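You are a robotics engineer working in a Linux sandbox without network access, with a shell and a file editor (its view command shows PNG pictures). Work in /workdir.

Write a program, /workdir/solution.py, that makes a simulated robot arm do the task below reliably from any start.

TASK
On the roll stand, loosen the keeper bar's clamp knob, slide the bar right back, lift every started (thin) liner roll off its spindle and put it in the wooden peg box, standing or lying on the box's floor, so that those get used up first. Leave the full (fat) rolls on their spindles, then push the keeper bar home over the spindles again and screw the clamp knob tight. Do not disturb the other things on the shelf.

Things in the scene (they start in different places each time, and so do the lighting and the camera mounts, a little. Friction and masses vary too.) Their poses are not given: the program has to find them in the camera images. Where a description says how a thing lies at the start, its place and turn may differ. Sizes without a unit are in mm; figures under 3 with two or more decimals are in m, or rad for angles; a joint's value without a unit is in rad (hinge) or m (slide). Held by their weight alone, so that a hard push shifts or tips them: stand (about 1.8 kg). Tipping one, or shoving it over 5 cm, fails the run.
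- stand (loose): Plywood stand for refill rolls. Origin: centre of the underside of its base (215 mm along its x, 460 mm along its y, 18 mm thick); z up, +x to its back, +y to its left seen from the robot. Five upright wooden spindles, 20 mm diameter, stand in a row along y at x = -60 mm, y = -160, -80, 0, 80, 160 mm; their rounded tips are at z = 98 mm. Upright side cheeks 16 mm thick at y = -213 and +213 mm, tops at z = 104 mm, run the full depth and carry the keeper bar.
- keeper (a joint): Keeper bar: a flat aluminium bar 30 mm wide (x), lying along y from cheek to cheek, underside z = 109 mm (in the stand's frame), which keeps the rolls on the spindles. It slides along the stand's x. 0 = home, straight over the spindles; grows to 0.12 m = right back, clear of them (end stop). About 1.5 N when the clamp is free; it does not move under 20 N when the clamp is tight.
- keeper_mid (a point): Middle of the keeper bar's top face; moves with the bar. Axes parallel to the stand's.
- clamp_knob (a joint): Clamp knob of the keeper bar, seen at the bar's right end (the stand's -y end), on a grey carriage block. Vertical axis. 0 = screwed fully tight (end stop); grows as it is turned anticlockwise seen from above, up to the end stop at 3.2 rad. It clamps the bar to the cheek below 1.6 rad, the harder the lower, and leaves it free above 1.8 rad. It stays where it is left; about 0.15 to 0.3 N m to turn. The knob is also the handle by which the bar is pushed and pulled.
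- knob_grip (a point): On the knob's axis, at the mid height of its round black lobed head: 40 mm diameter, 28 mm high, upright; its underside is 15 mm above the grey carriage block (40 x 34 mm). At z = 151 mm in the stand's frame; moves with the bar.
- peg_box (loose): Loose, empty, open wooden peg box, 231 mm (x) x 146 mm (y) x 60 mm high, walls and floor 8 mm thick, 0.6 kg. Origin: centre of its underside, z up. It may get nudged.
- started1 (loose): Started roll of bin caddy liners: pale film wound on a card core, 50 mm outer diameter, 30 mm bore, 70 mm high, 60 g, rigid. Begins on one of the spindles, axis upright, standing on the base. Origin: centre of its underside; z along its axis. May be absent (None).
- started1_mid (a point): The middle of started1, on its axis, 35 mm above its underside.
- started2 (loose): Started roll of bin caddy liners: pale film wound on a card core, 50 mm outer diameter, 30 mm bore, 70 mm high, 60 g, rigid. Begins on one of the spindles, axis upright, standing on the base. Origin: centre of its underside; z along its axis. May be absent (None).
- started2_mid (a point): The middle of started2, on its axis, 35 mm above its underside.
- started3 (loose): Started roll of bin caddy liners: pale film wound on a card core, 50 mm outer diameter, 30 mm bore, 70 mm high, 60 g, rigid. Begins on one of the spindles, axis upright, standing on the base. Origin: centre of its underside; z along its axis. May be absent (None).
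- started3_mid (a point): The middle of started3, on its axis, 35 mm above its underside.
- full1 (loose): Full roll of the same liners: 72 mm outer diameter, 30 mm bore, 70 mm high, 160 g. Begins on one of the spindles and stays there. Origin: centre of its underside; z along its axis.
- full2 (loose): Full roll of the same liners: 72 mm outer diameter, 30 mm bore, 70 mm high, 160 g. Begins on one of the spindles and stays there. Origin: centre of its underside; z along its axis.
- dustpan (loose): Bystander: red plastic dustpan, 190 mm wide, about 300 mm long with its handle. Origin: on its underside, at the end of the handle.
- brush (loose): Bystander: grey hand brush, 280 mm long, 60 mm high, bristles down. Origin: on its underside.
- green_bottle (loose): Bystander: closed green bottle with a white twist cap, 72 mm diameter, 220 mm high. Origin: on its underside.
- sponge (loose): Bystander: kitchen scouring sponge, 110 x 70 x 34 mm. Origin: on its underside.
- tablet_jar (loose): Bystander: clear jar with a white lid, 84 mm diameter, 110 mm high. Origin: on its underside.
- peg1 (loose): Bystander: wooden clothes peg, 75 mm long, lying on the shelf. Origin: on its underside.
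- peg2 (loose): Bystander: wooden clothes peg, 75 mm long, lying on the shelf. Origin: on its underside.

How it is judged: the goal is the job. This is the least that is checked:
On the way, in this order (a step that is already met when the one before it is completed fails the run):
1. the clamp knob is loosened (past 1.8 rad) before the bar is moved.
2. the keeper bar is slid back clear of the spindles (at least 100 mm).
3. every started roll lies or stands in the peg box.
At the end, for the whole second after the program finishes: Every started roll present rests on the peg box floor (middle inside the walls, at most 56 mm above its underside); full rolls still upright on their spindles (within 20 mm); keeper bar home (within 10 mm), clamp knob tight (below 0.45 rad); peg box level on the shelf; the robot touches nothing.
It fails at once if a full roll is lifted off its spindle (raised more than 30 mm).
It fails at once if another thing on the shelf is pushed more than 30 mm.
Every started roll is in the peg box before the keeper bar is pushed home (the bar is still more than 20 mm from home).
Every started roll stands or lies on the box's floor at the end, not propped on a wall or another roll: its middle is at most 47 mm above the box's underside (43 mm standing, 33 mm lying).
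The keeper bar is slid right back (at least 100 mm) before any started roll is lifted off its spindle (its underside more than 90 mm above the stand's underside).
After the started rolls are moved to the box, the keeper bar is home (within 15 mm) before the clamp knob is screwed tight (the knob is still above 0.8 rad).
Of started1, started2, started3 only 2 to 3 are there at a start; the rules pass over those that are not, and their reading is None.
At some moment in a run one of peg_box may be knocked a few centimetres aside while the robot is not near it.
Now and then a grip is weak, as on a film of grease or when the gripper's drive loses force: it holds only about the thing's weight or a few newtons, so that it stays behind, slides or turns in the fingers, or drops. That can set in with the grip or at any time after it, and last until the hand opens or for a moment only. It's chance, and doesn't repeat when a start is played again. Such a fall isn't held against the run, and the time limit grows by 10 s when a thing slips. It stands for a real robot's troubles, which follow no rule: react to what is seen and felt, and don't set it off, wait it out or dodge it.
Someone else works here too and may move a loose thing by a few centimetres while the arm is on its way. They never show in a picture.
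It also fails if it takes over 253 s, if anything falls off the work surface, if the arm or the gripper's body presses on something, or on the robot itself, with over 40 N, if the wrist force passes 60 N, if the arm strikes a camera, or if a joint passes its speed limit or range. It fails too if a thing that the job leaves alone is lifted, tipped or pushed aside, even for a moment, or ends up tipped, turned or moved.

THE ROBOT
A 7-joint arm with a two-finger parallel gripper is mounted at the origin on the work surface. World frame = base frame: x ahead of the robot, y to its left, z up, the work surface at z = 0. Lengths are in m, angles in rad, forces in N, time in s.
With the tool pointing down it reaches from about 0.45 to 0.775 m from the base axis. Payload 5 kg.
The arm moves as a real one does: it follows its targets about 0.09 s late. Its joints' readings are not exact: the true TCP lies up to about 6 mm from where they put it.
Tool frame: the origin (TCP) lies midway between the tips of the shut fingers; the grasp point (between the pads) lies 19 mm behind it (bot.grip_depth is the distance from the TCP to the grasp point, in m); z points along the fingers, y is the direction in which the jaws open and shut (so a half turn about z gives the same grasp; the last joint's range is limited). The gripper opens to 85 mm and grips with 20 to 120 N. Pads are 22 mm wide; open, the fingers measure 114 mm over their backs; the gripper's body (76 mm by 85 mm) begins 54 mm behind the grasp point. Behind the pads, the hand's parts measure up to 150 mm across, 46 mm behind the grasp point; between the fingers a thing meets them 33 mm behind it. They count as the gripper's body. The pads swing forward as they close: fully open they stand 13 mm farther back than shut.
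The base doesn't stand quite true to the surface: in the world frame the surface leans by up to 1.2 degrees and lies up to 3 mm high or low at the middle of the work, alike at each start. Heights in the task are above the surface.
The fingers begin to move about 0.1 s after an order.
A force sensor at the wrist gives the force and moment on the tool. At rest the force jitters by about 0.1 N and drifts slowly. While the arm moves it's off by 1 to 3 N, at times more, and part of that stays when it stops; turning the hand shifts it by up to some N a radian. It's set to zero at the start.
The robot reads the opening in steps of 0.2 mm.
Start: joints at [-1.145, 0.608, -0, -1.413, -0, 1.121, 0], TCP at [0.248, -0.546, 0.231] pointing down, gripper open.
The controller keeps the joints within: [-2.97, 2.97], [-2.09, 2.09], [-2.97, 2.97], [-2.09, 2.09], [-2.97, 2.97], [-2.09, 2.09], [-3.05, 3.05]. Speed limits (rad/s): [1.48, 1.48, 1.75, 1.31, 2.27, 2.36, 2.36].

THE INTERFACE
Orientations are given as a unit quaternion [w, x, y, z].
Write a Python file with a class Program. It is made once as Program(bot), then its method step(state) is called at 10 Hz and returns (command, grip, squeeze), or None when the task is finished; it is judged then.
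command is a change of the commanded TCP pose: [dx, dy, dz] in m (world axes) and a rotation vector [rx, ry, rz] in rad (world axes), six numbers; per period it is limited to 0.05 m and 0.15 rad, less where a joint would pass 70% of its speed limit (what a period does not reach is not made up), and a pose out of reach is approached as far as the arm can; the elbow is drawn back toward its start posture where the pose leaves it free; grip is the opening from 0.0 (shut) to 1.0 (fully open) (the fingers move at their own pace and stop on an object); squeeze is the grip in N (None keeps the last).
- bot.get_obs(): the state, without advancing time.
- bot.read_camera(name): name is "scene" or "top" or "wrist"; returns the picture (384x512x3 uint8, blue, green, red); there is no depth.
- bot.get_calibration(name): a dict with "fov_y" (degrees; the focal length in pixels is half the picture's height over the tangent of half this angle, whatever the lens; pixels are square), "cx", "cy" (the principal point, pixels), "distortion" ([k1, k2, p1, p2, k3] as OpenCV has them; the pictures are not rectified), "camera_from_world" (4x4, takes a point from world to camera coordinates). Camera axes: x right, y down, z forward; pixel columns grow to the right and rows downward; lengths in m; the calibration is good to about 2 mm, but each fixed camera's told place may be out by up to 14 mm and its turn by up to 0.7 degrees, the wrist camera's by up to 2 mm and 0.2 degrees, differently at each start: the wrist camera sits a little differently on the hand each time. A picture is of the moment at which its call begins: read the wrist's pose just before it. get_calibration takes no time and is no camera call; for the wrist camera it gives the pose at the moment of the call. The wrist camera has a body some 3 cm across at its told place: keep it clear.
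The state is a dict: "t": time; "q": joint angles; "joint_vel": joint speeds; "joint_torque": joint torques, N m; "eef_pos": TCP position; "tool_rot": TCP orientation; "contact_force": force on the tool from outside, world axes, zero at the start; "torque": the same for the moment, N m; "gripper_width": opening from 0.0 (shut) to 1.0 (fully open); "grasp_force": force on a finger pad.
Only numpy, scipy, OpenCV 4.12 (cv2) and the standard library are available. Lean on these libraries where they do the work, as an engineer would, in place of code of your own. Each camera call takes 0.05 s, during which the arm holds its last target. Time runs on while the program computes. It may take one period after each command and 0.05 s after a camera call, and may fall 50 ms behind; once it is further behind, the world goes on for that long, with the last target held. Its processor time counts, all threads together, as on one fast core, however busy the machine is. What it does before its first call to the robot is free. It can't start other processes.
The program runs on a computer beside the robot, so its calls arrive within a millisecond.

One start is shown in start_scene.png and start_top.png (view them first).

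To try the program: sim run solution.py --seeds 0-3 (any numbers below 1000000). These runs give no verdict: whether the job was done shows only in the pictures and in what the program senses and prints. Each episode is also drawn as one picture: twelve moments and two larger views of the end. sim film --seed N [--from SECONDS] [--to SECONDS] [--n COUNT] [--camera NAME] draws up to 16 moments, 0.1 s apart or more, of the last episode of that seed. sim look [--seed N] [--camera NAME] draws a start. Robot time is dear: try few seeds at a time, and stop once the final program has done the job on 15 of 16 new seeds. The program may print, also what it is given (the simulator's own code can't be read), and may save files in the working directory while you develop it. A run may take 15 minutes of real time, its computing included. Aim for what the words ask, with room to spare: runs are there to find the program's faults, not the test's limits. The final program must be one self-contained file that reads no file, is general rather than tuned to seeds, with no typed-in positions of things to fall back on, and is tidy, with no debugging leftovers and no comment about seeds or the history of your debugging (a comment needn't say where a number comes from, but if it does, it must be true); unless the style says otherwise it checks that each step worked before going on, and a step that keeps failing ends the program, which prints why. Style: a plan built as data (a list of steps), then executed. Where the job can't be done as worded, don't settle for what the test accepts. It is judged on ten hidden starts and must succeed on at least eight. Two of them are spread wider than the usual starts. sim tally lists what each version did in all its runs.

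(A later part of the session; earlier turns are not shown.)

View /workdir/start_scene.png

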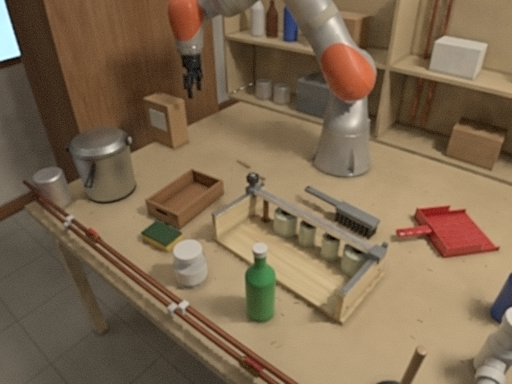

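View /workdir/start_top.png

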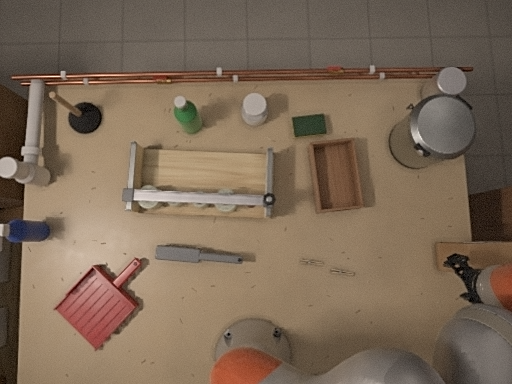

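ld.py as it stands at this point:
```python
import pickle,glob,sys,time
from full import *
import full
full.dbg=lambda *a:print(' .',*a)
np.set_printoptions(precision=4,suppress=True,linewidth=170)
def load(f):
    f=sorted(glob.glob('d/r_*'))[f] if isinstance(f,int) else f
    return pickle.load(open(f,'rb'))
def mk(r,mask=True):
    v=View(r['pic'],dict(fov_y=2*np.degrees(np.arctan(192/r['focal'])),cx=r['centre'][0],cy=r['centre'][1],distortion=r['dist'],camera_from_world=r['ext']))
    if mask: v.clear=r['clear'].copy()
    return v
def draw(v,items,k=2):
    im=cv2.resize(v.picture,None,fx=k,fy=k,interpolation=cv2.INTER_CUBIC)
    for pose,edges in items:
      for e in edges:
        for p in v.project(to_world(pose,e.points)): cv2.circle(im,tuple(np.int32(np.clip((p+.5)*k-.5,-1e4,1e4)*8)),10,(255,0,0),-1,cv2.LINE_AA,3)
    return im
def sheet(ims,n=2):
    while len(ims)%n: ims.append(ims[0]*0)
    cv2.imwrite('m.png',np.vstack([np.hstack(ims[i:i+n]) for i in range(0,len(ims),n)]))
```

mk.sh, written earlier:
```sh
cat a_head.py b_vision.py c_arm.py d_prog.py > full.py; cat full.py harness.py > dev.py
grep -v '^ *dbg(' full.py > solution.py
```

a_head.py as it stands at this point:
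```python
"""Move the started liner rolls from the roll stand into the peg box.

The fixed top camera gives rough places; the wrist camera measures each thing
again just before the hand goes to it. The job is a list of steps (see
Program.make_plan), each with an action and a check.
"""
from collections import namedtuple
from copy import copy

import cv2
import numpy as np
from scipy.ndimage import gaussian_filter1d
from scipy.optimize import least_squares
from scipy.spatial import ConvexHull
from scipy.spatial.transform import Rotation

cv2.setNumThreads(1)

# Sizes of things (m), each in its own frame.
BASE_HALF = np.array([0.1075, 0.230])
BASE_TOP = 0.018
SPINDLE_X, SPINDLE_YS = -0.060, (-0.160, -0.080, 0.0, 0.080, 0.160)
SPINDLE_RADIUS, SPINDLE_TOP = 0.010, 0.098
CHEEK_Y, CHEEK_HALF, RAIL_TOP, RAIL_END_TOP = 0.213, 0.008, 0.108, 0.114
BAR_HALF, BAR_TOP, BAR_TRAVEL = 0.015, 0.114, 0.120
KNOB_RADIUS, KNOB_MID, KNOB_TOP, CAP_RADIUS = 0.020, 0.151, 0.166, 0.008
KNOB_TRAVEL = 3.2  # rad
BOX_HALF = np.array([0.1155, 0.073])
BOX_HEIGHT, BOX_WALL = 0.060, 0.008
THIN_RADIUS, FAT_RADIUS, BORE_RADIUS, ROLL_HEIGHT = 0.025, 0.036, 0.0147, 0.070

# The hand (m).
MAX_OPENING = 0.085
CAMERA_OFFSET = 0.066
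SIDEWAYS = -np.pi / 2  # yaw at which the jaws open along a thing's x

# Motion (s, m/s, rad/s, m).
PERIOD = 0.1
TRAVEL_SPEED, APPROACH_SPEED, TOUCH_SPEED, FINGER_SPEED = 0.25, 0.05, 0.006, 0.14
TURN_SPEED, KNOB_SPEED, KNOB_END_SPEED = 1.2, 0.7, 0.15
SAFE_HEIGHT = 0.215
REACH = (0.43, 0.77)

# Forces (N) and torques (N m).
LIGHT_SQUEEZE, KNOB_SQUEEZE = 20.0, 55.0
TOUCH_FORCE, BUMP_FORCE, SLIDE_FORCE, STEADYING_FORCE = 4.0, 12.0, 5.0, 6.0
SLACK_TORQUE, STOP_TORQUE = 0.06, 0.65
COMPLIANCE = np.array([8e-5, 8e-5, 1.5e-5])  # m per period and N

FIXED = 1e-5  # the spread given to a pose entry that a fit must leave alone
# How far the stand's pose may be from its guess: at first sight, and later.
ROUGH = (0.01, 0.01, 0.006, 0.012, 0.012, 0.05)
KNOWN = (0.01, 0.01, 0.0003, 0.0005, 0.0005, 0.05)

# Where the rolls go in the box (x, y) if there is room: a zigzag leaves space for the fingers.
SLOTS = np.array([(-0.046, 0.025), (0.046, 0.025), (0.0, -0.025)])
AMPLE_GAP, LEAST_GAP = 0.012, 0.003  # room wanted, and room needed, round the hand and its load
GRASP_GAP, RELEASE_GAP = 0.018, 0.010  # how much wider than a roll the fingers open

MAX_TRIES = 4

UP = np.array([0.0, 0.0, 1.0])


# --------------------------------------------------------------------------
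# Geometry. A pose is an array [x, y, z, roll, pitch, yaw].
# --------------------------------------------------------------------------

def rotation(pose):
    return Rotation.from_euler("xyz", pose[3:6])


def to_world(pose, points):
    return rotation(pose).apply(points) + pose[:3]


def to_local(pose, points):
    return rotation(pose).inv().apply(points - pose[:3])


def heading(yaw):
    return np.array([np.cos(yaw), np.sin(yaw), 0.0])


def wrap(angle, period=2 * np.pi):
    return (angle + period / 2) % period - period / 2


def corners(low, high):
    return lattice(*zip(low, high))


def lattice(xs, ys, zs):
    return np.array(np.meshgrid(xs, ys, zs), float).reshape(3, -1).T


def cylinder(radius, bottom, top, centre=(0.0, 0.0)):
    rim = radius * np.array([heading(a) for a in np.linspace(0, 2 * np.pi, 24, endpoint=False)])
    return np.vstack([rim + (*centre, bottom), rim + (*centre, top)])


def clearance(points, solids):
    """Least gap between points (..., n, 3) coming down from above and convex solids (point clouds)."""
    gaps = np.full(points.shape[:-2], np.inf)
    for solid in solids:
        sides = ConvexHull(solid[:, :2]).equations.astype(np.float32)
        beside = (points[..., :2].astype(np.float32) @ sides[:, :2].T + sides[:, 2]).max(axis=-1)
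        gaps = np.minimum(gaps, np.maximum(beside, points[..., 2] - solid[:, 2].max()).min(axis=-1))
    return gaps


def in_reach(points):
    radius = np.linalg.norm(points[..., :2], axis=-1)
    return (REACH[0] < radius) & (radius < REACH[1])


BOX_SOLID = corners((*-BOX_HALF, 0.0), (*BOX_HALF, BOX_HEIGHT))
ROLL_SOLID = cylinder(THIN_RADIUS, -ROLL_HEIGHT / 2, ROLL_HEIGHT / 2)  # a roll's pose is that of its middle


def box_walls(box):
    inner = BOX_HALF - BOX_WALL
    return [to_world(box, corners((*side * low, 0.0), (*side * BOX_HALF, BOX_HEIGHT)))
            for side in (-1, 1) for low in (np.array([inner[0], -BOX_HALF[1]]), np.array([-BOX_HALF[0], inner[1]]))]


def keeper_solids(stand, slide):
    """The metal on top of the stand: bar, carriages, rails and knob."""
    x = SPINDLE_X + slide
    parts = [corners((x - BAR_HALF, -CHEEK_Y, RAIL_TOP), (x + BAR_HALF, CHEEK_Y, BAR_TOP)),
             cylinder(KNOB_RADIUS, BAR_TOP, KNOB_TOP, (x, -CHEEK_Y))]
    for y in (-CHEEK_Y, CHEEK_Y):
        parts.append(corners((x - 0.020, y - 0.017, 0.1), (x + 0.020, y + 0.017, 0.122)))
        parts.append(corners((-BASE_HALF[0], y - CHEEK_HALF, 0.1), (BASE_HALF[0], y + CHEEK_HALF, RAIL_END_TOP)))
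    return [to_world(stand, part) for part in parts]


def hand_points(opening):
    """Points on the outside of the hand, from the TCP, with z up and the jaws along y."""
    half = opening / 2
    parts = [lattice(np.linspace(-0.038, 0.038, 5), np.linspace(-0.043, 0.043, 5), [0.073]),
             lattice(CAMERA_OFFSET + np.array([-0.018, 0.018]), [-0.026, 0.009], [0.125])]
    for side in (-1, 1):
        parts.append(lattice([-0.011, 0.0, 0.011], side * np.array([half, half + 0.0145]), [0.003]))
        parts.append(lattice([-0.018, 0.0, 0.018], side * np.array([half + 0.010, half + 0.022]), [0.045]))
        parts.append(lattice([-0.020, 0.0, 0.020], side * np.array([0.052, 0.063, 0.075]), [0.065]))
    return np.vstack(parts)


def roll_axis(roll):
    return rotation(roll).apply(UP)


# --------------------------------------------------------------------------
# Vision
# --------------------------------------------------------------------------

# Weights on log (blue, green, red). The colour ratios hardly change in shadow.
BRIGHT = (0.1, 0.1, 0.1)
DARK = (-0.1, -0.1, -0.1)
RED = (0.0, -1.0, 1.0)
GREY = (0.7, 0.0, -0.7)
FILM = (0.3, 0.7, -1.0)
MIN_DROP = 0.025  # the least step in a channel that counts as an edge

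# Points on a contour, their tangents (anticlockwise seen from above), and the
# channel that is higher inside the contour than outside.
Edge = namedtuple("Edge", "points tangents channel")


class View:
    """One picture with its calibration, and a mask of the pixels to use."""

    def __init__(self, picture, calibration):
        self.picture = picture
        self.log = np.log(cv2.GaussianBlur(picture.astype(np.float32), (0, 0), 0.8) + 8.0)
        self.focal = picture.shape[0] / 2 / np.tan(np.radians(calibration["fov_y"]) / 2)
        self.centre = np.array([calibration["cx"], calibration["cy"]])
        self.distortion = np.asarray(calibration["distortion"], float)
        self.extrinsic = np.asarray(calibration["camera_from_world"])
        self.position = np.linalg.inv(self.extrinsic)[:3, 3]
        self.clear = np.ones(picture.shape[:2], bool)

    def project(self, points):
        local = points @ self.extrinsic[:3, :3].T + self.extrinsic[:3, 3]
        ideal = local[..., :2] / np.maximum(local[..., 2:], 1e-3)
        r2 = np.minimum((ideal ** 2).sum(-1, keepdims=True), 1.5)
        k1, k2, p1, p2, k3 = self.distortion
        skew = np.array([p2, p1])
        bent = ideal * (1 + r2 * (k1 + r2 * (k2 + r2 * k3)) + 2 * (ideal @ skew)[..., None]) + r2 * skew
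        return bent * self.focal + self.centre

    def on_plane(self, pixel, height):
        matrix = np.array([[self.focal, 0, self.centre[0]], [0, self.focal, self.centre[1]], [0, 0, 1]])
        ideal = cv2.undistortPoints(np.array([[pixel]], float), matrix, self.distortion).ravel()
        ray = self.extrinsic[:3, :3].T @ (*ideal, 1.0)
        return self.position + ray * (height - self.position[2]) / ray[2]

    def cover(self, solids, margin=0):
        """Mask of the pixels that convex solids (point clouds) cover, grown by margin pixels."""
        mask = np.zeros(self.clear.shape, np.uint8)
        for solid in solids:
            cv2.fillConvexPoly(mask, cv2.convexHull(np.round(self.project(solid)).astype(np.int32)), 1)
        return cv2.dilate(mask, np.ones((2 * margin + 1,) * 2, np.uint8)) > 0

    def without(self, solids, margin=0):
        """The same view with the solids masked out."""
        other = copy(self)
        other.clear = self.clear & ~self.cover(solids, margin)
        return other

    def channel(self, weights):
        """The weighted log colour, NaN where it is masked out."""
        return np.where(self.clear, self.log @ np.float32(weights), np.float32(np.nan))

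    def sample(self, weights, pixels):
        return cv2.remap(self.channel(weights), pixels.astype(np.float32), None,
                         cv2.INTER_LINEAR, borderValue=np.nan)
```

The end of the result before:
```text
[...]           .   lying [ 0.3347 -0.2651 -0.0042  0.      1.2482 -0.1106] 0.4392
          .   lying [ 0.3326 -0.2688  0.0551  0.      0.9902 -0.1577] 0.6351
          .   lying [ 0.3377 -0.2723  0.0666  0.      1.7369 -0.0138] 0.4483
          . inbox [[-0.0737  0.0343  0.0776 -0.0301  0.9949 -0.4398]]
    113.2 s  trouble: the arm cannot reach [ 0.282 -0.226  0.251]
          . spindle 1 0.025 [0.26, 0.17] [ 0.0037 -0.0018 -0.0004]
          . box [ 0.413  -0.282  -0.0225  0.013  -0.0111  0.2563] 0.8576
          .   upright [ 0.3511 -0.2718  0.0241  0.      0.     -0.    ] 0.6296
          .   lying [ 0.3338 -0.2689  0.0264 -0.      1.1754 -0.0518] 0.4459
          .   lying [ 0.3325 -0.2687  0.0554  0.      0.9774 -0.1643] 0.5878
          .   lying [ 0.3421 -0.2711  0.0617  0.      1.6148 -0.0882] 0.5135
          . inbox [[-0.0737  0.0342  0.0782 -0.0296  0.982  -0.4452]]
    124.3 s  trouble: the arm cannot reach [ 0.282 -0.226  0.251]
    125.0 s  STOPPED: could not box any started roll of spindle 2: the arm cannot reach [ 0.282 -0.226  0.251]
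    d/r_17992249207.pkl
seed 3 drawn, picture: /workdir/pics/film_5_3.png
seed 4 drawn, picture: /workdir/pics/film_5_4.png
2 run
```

```bash
cd /workdir; cat > t4.py <<'E'
from ld import *
rec,log=load(-1)
ims=[]
for i,r in enumerate(rec):
    if 58<r['t']<71:
        v=mk(r); print(i,r['t'],r['focal'],r['dist'],r['centre'],r['tool'])
        b=rec[i+1]['box']
        ims.append(draw(v,[(b,[silhouette_edge(v,b,BOX_SOLID,RED)])]))
sheet(ims)
E
python3 t4.py
```

View /workdir/m.png

```text
18 59.7917 341.1127742740596 [0.0257 0.     0.     0.     0.    ] [250.6345 191.3956] [ 0.3958 -0.2518  0.2072 -0.      0.     -1.3465]
19 59.7917 341.1127742740596 [0.0257 0.     0.     0.     0.    ] [250.6345 191.3956] [ 0.3958 -0.2518  0.2072 -0.      0.     -1.3465]
20 61.1583 341.1127742740596 [0.0257 0.     0.     0.     0.    ] [250.6345 191.3956] [ 0.3599 -0.2702  0.1011 -0.0001  0.0001 -1.3144]
21 61.1583 341.1127742740596 [0.0257 0.     0.     0.     0.    ] [250.6345 191.3956] [ 0.3599 -0.2702  0.1011 -0.0001  0.0001 -1.3144]
22 69.5583 341.1127742740596 [0.0257 0.     0.     0.     0.    ] [250.6345 191.3956] [ 0.3656 -0.2283  0.2456  0.0001 -0.0001 -1.3184]
23 70.4083 341.1127742740596 [0.0257 0.     0.     0.     0.    ] [250.6345 191.3956] [ 0.4236 -0.2133  0.2462  0.      0.0001 -1.3184]
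```

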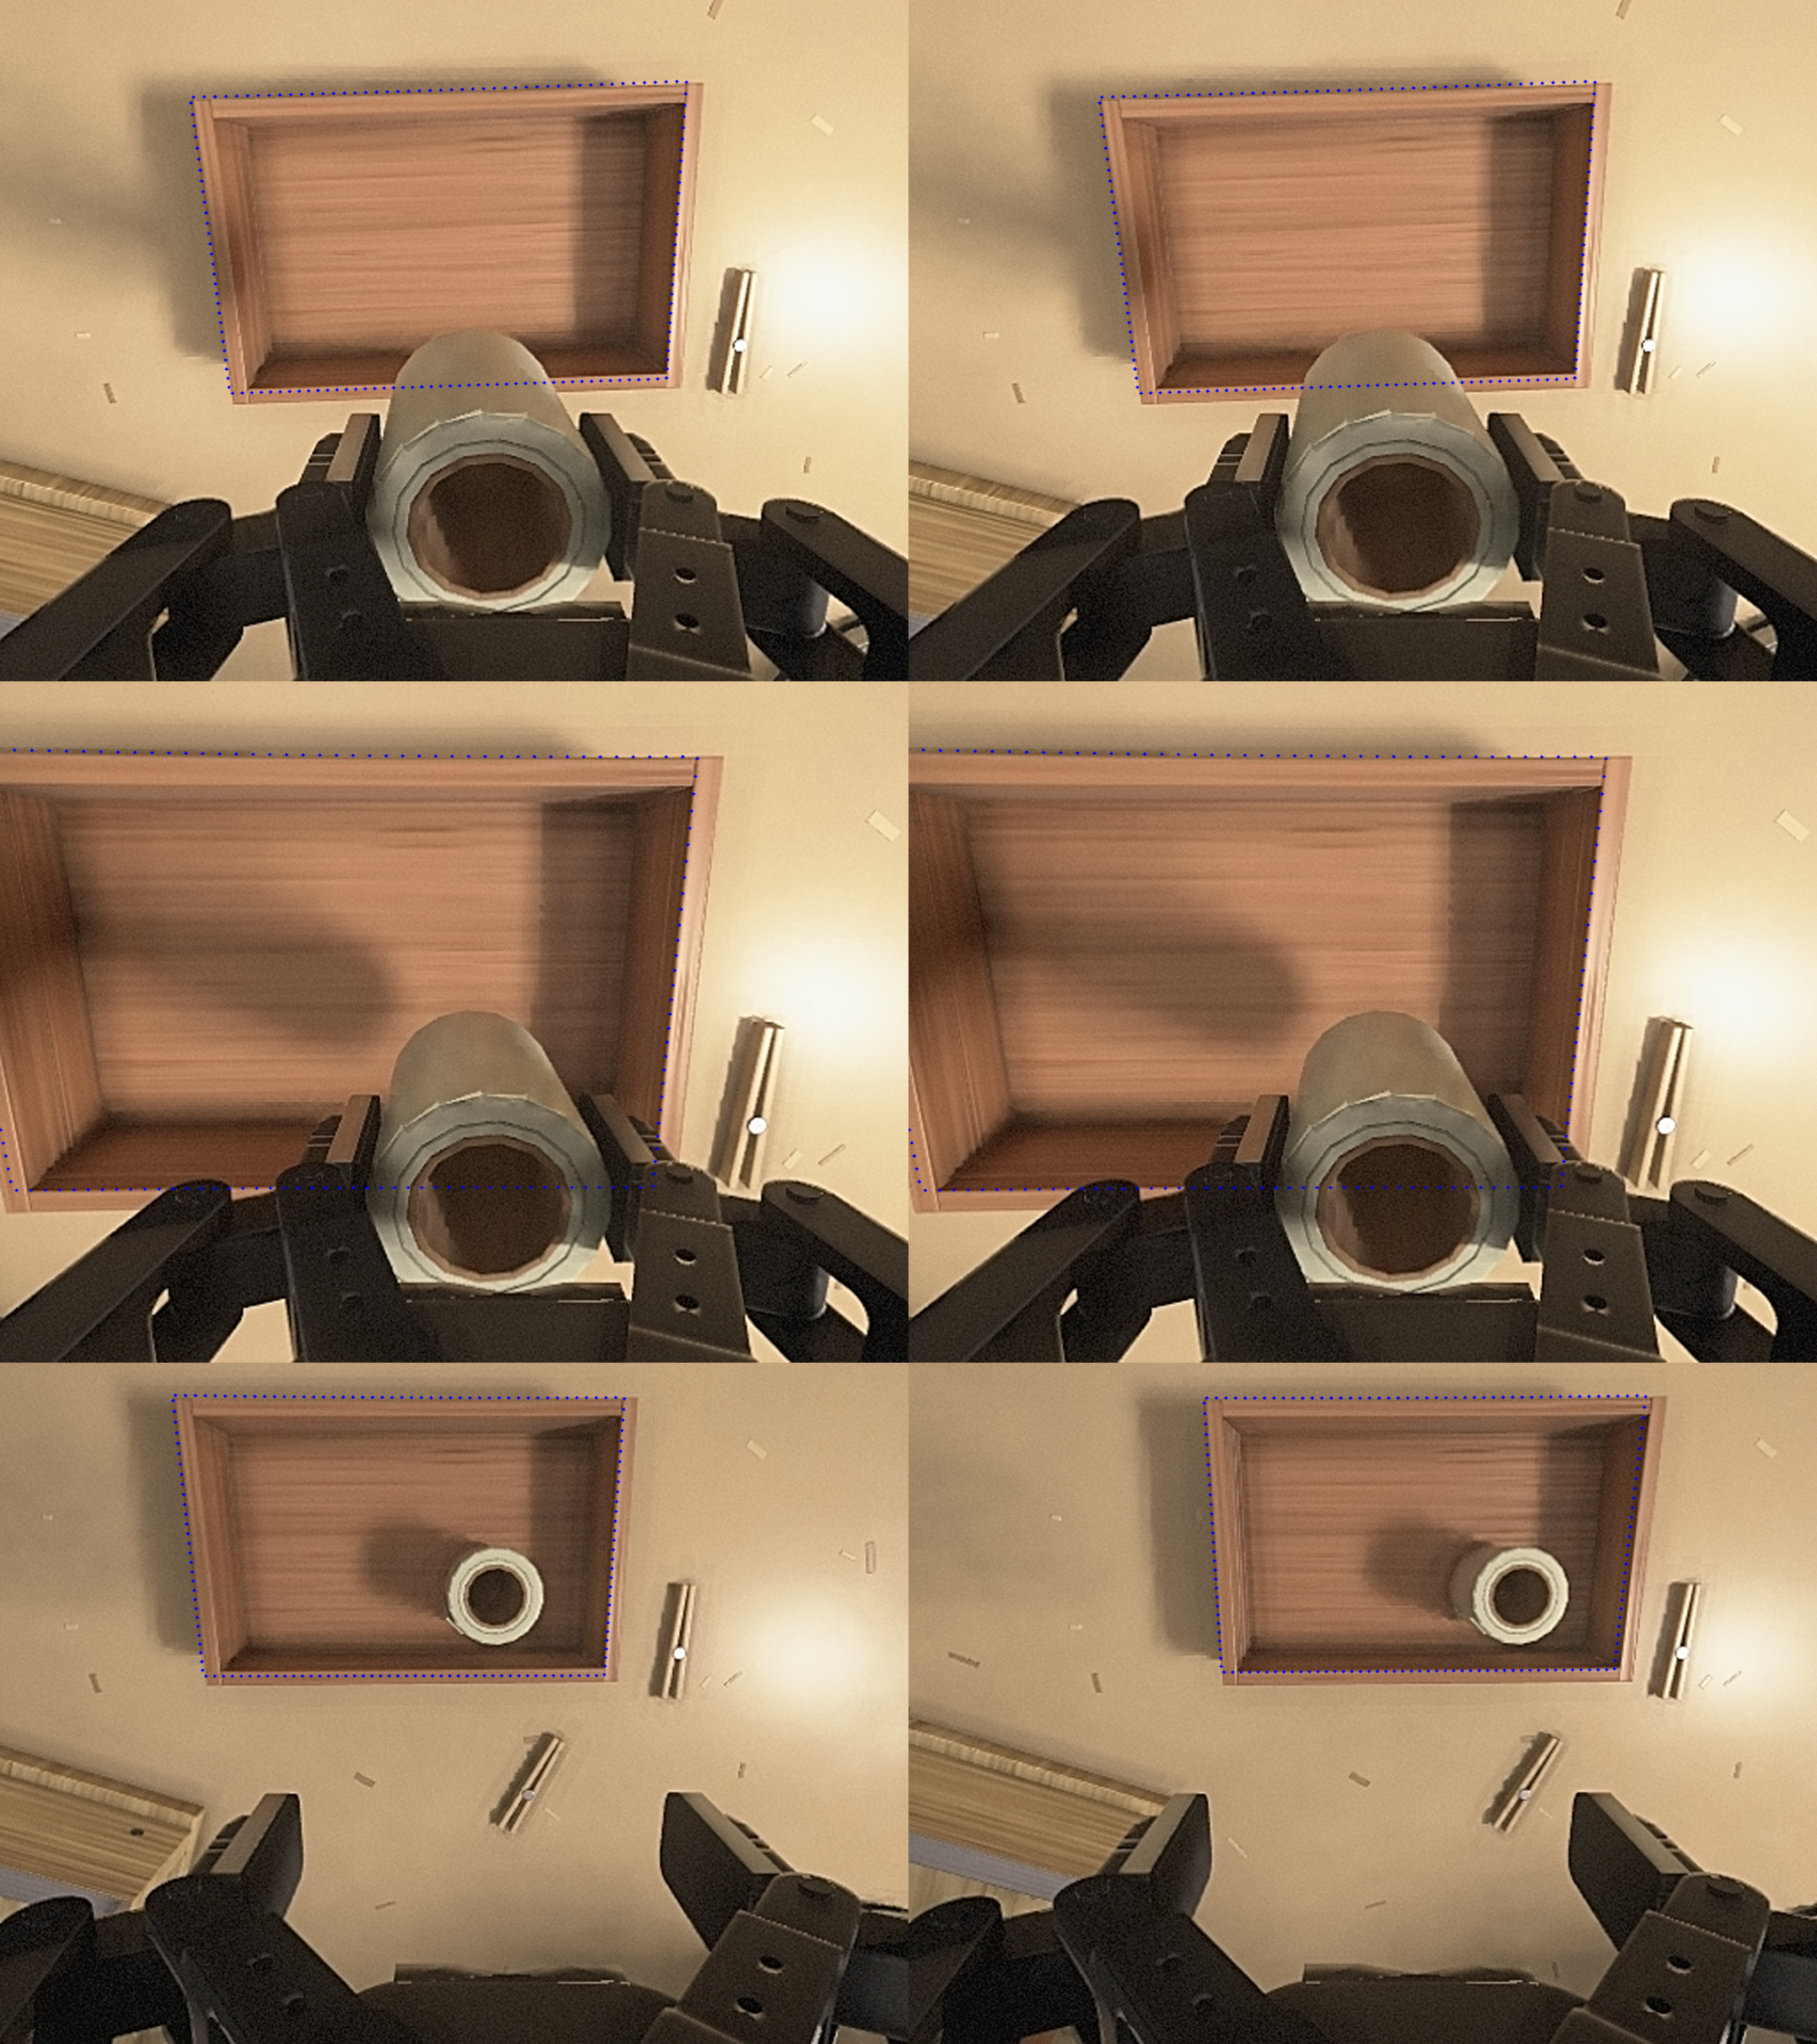

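```bash
cd /workdir; cat > t5.py <<'E'
from ld import *
ims=[]
for f,ts in ((-1,(59.7,69.5)),(-2,(60,68)),(-3,(62,98))):
  rec,log=load(f)
  for t in ts:
    r=min(rec,key=lambda r:abs(r['t']-t)); v=mk(r,False)
    row=[v.picture]
    for k,(lo,hi) in ((0,(0,.6)),(.6,(-.2,.3)),(1,(-.35,.15))):
        row.append(cv2.applyColorMap(np.clip((v.channel((k,-1-k,1))-lo)/(hi-lo)*255,0,255).astype(np.uint8),cv2.COLORMAP_TURBO))
    ims+=row
sheet(ims,4)
E
python3 t5.py
```

View /workdir/m.png

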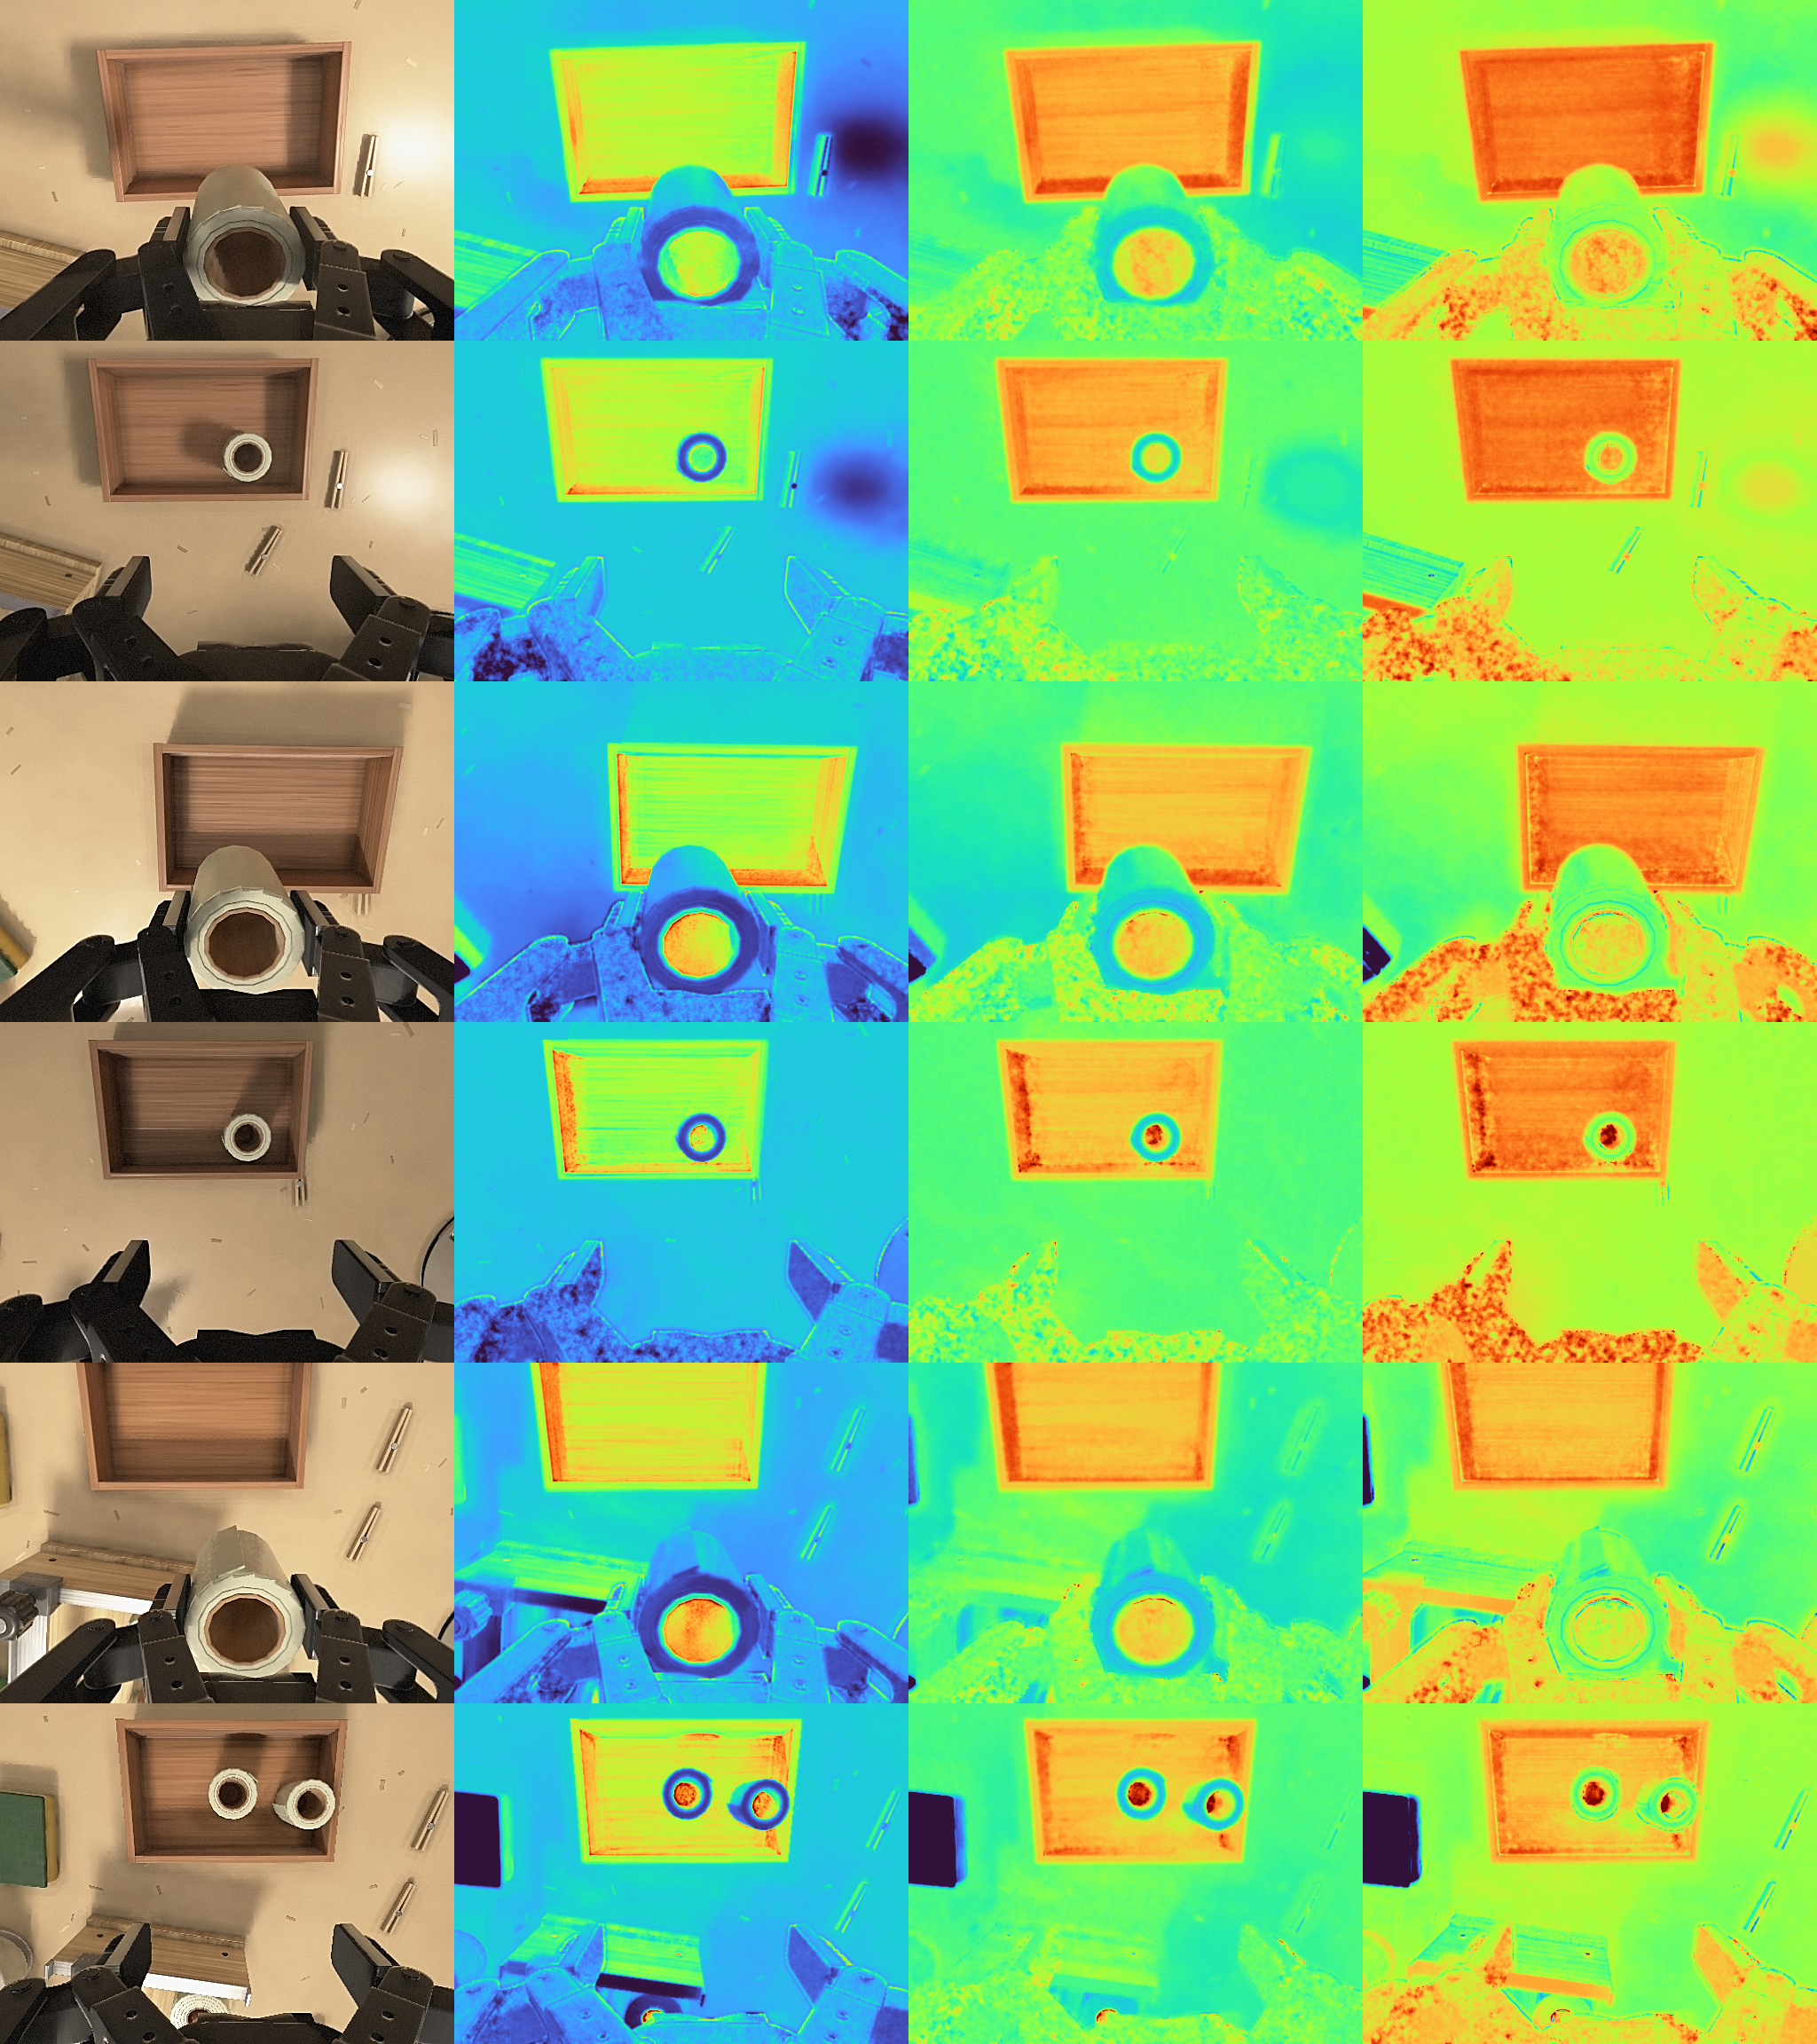

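```bash
cd /workdir; sed -i 's/^RED = (0.0, -1.0, 1.0)/BROWN = (0.6, -1.6, 1.0)/' a_head.py; sed -i 's/\bRED\b/BROWN/g' b_vision.py d_prog.py; sh mk.sh; cat > t6.py <<'E'
from ld import *
for f in (-1,-2,-3):
  rec,log=load(f); print(f)
  v=mk(rec[0]); print(search(v, rectangle_edges(BOX_HALF, BOX_HEIGHT, BROWN), np.array([.55,0,0,0,0,0]), (0.25, 0.55),np.pi / 2, 0.004))
  for i,r in enumerate(rec):
    if r['cam']=='wrist' and r['box'] is not None and r['t']>50 and r['tool'][1]<-.15 :
        v=mk(r); g=r['box'].copy(); g[2]=to_world(r['stand'],(*to_local(r['stand'],g[:3])[:2],0))[2]
        if r['clear'].all():
            res=[]
            for rad in (.016,.0165,.017):
                bore=[circle_edge(.035*UP,rad,BROWN)];mid=to_world(r['tool'],(0,0,-.0043))
                near, _ = max((search(v, bore, np.r_[mid - sag * UP, 0, 0, 0], 0.003, 0.0, 0.001) for sag in np.arange(-0.005, 0.03, 0.005)), key=lambda fit: fit[1])
                p,q=refine([v], lambda *_: bore, near, (0.001, 0.001, 0.005) + (FIXED,) * 3); res+=[to_local(r['tool'],p[:3])*1000+(0,0,4.3),round(float(q),2)]
            print('   hand',*res);continue
        b,q=fit_box([v],g,.09); print(i,'%.1f'%r['t'],r['hold'],'%.3f'%r['tool'][2],'%.4f'%g[2],b[[0,1,2,5]],round(q,2))
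E
python3 t6.py
```

```text
-1
(array([ 0.398 , -0.268 ,  0.    ,  0.    ,  0.    ,  0.2244]), np.float32(0.6070382))
18 59.8 True 0.207 -0.0080 [ 0.4084 -0.2799 -0.0047  0.2571] 0.98
   hand [ 0.5232 -0.1143  5.8481] 1.0 [-0.8835 -0.2941  3.6742] 1.0 [-3.3628 -0.5895 -0.1854] 1.0
20 61.2 True 0.101 -0.0081 [ 0.4072 -0.2811 -0.0081  0.2539] 1.0
   hand [ 0.626  -0.0309  5.9405] 0.97 [-0.8301 -0.2172  3.6522] 1.0 [-3.2785 -0.5201 -0.0805] 0.97
22 69.6 False 0.246 -0.0081 [ 0.4082 -0.2795 -0.0053  0.2574] 0.99
23 70.4 False 0.246 -0.0081 [ 0.408  -0.2796 -0.005   0.2572] 0.99
25 77.3 False 0.239 -0.0081 [ 0.4083 -0.2794 -0.0051  0.2571] 0.99
26 78.2 False 0.240 -0.0081 [ 0.4082 -0.2795 -0.005   0.2554] 0.99
28 84.1 False 0.252 -0.0081 [ 0.4082 -0.2793 -0.0065  0.257 ] 0.99
29 84.9 False 0.252 -0.0081 [ 0.4085 -0.279  -0.0067  0.2575] 1.0
30 87.6 False 0.084 -0.0081 [ 0.4082 -0.2804 -0.0052  0.256 ] 1.0
31 93.4 True 0.193 -0.0081 [ 0.4123 -0.2799 -0.0133  0.2558] 0.95
   hand [ 0.7025 -0.2465  7.7787] 0.83 [-0.2871 -0.4221  6.1031] 0.92 [-2.4908 -0.7135  2.745 ] 0.92
33 94.6 True 0.090 -0.0082 [ 0.4071 -0.2812 -0.0082  0.2557] 1.0
   hand [ 1.1985 -0.2734  8.3412] 0.89 [-0.1992 -0.441   6.1443] 0.92 [-2.6267 -0.7745  2.4587] 0.92
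35 101.6 False 0.234 -0.0083 [ 0.4082 -0.2797 -0.005   0.2572] 0.99
36 102.5 False 0.235 -0.0083 [ 0.4081 -0.2797 -0.0047  0.2568] 0.99
38 109.3 False 0.236 -0.0082 [ 0.4083 -0.2794 -0.0051  0.2567] 0.99
39 110.2 False 0.237 -0.0082 [ 0.4082 -0.2795 -0.0049  0.2553] 0.99
41 120.2 False 0.238 -0.0081 [ 0.4083 -0.2795 -0.0052  0.2584] 0.99
42 121.0 False 0.238 -0.0081 [ 0.4082 -0.2795 -0.005   0.2579] 0.99
-2
(array([ 0.43  , -0.3   ,  0.    ,  0.    ,  0.    , -0.1683]), np.float32(0.5724223))
18 60.2 True 0.210 -0.0048 [ 0.3848 -0.2952 -0.0039 -0.1845] 0.99
   hand [ 0.552  -0.0106  5.067 ] 1.0 [-2.4643 -0.3656  0.5748] 0.89 [-3.6062 -0.5551 -1.4067] 1.0
20 61.5 True 0.112 -0.0050 [ 0.3842 -0.2955 -0.005  -0.1865] 0.95
   hand [ 0.2752 -0.076   4.5994] 1.0 [-2.3329 -0.3865  0.6937] 0.94 [-3.544  -0.56   -1.4508] 1.0
22 67.8 False 0.257 -0.0050 [ 0.3841 -0.2953 -0.0034 -0.1834] 0.99
23 68.7 False 0.257 -0.0050 [ 0.3842 -0.2952 -0.0037 -0.1838] 0.99
26 81.6 True 0.213 -0.0050 [ 0.3849 -0.2953 -0.0033 -0.1839] 0.99
   hand [ 0.2245 -0.06    4.6025] 1.0 [-2.2337 -0.3911  0.7826] 1.0 [-3.5713 -0.5423 -1.375 ] 1.0
28 82.9 True 0.132 -0.0050 [ 0.3852 -0.2951 -0.0032 -0.1845] 1.0
   hand [ 0.2782 -0.0431  4.653 ] 1.0 [-2.2239 -0.3695  0.8782] 0.97 [-3.5084 -0.5324 -1.321 ] 1.0
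30 89.7 False 0.257 -0.0050 [ 0.3841 -0.2953 -0.0035 -0.1855] 0.99
31 90.6 False 0.257 -0.0050 [ 0.3842 -0.2953 -0.0039 -0.1843] 0.99
-3
(array([ 0.462 , -0.232 ,  0.    ,  0.    ,  0.    ,  0.1122]), np.float32(0.5558424))
16 62.0 True 0.248 -0.0071 [ 0.4895 -0.2692 -0.0028  0.1048] 0.96
17 73.4 False 0.250 -0.0073 [ 0.5021 -0.2761 -0.0134  0.105 ] 0.67
19 86.7 True 0.249 -0.0072 [ 0.5065 -0.2785 -0.0023  0.0984] 0.93
20 98.0 False 0.249 -0.0072 [ 0.5066 -0.2781 -0.0024  0.0996] 0.99
22 112.5 True 0.249 -0.0072 [ 0.5065 -0.2785 -0.0021  0.0981] 0.94
23 123.3 False 0.249 -0.0072 [ 0.5067 -0.2779 -0.0026  0.0978] 0.89
```

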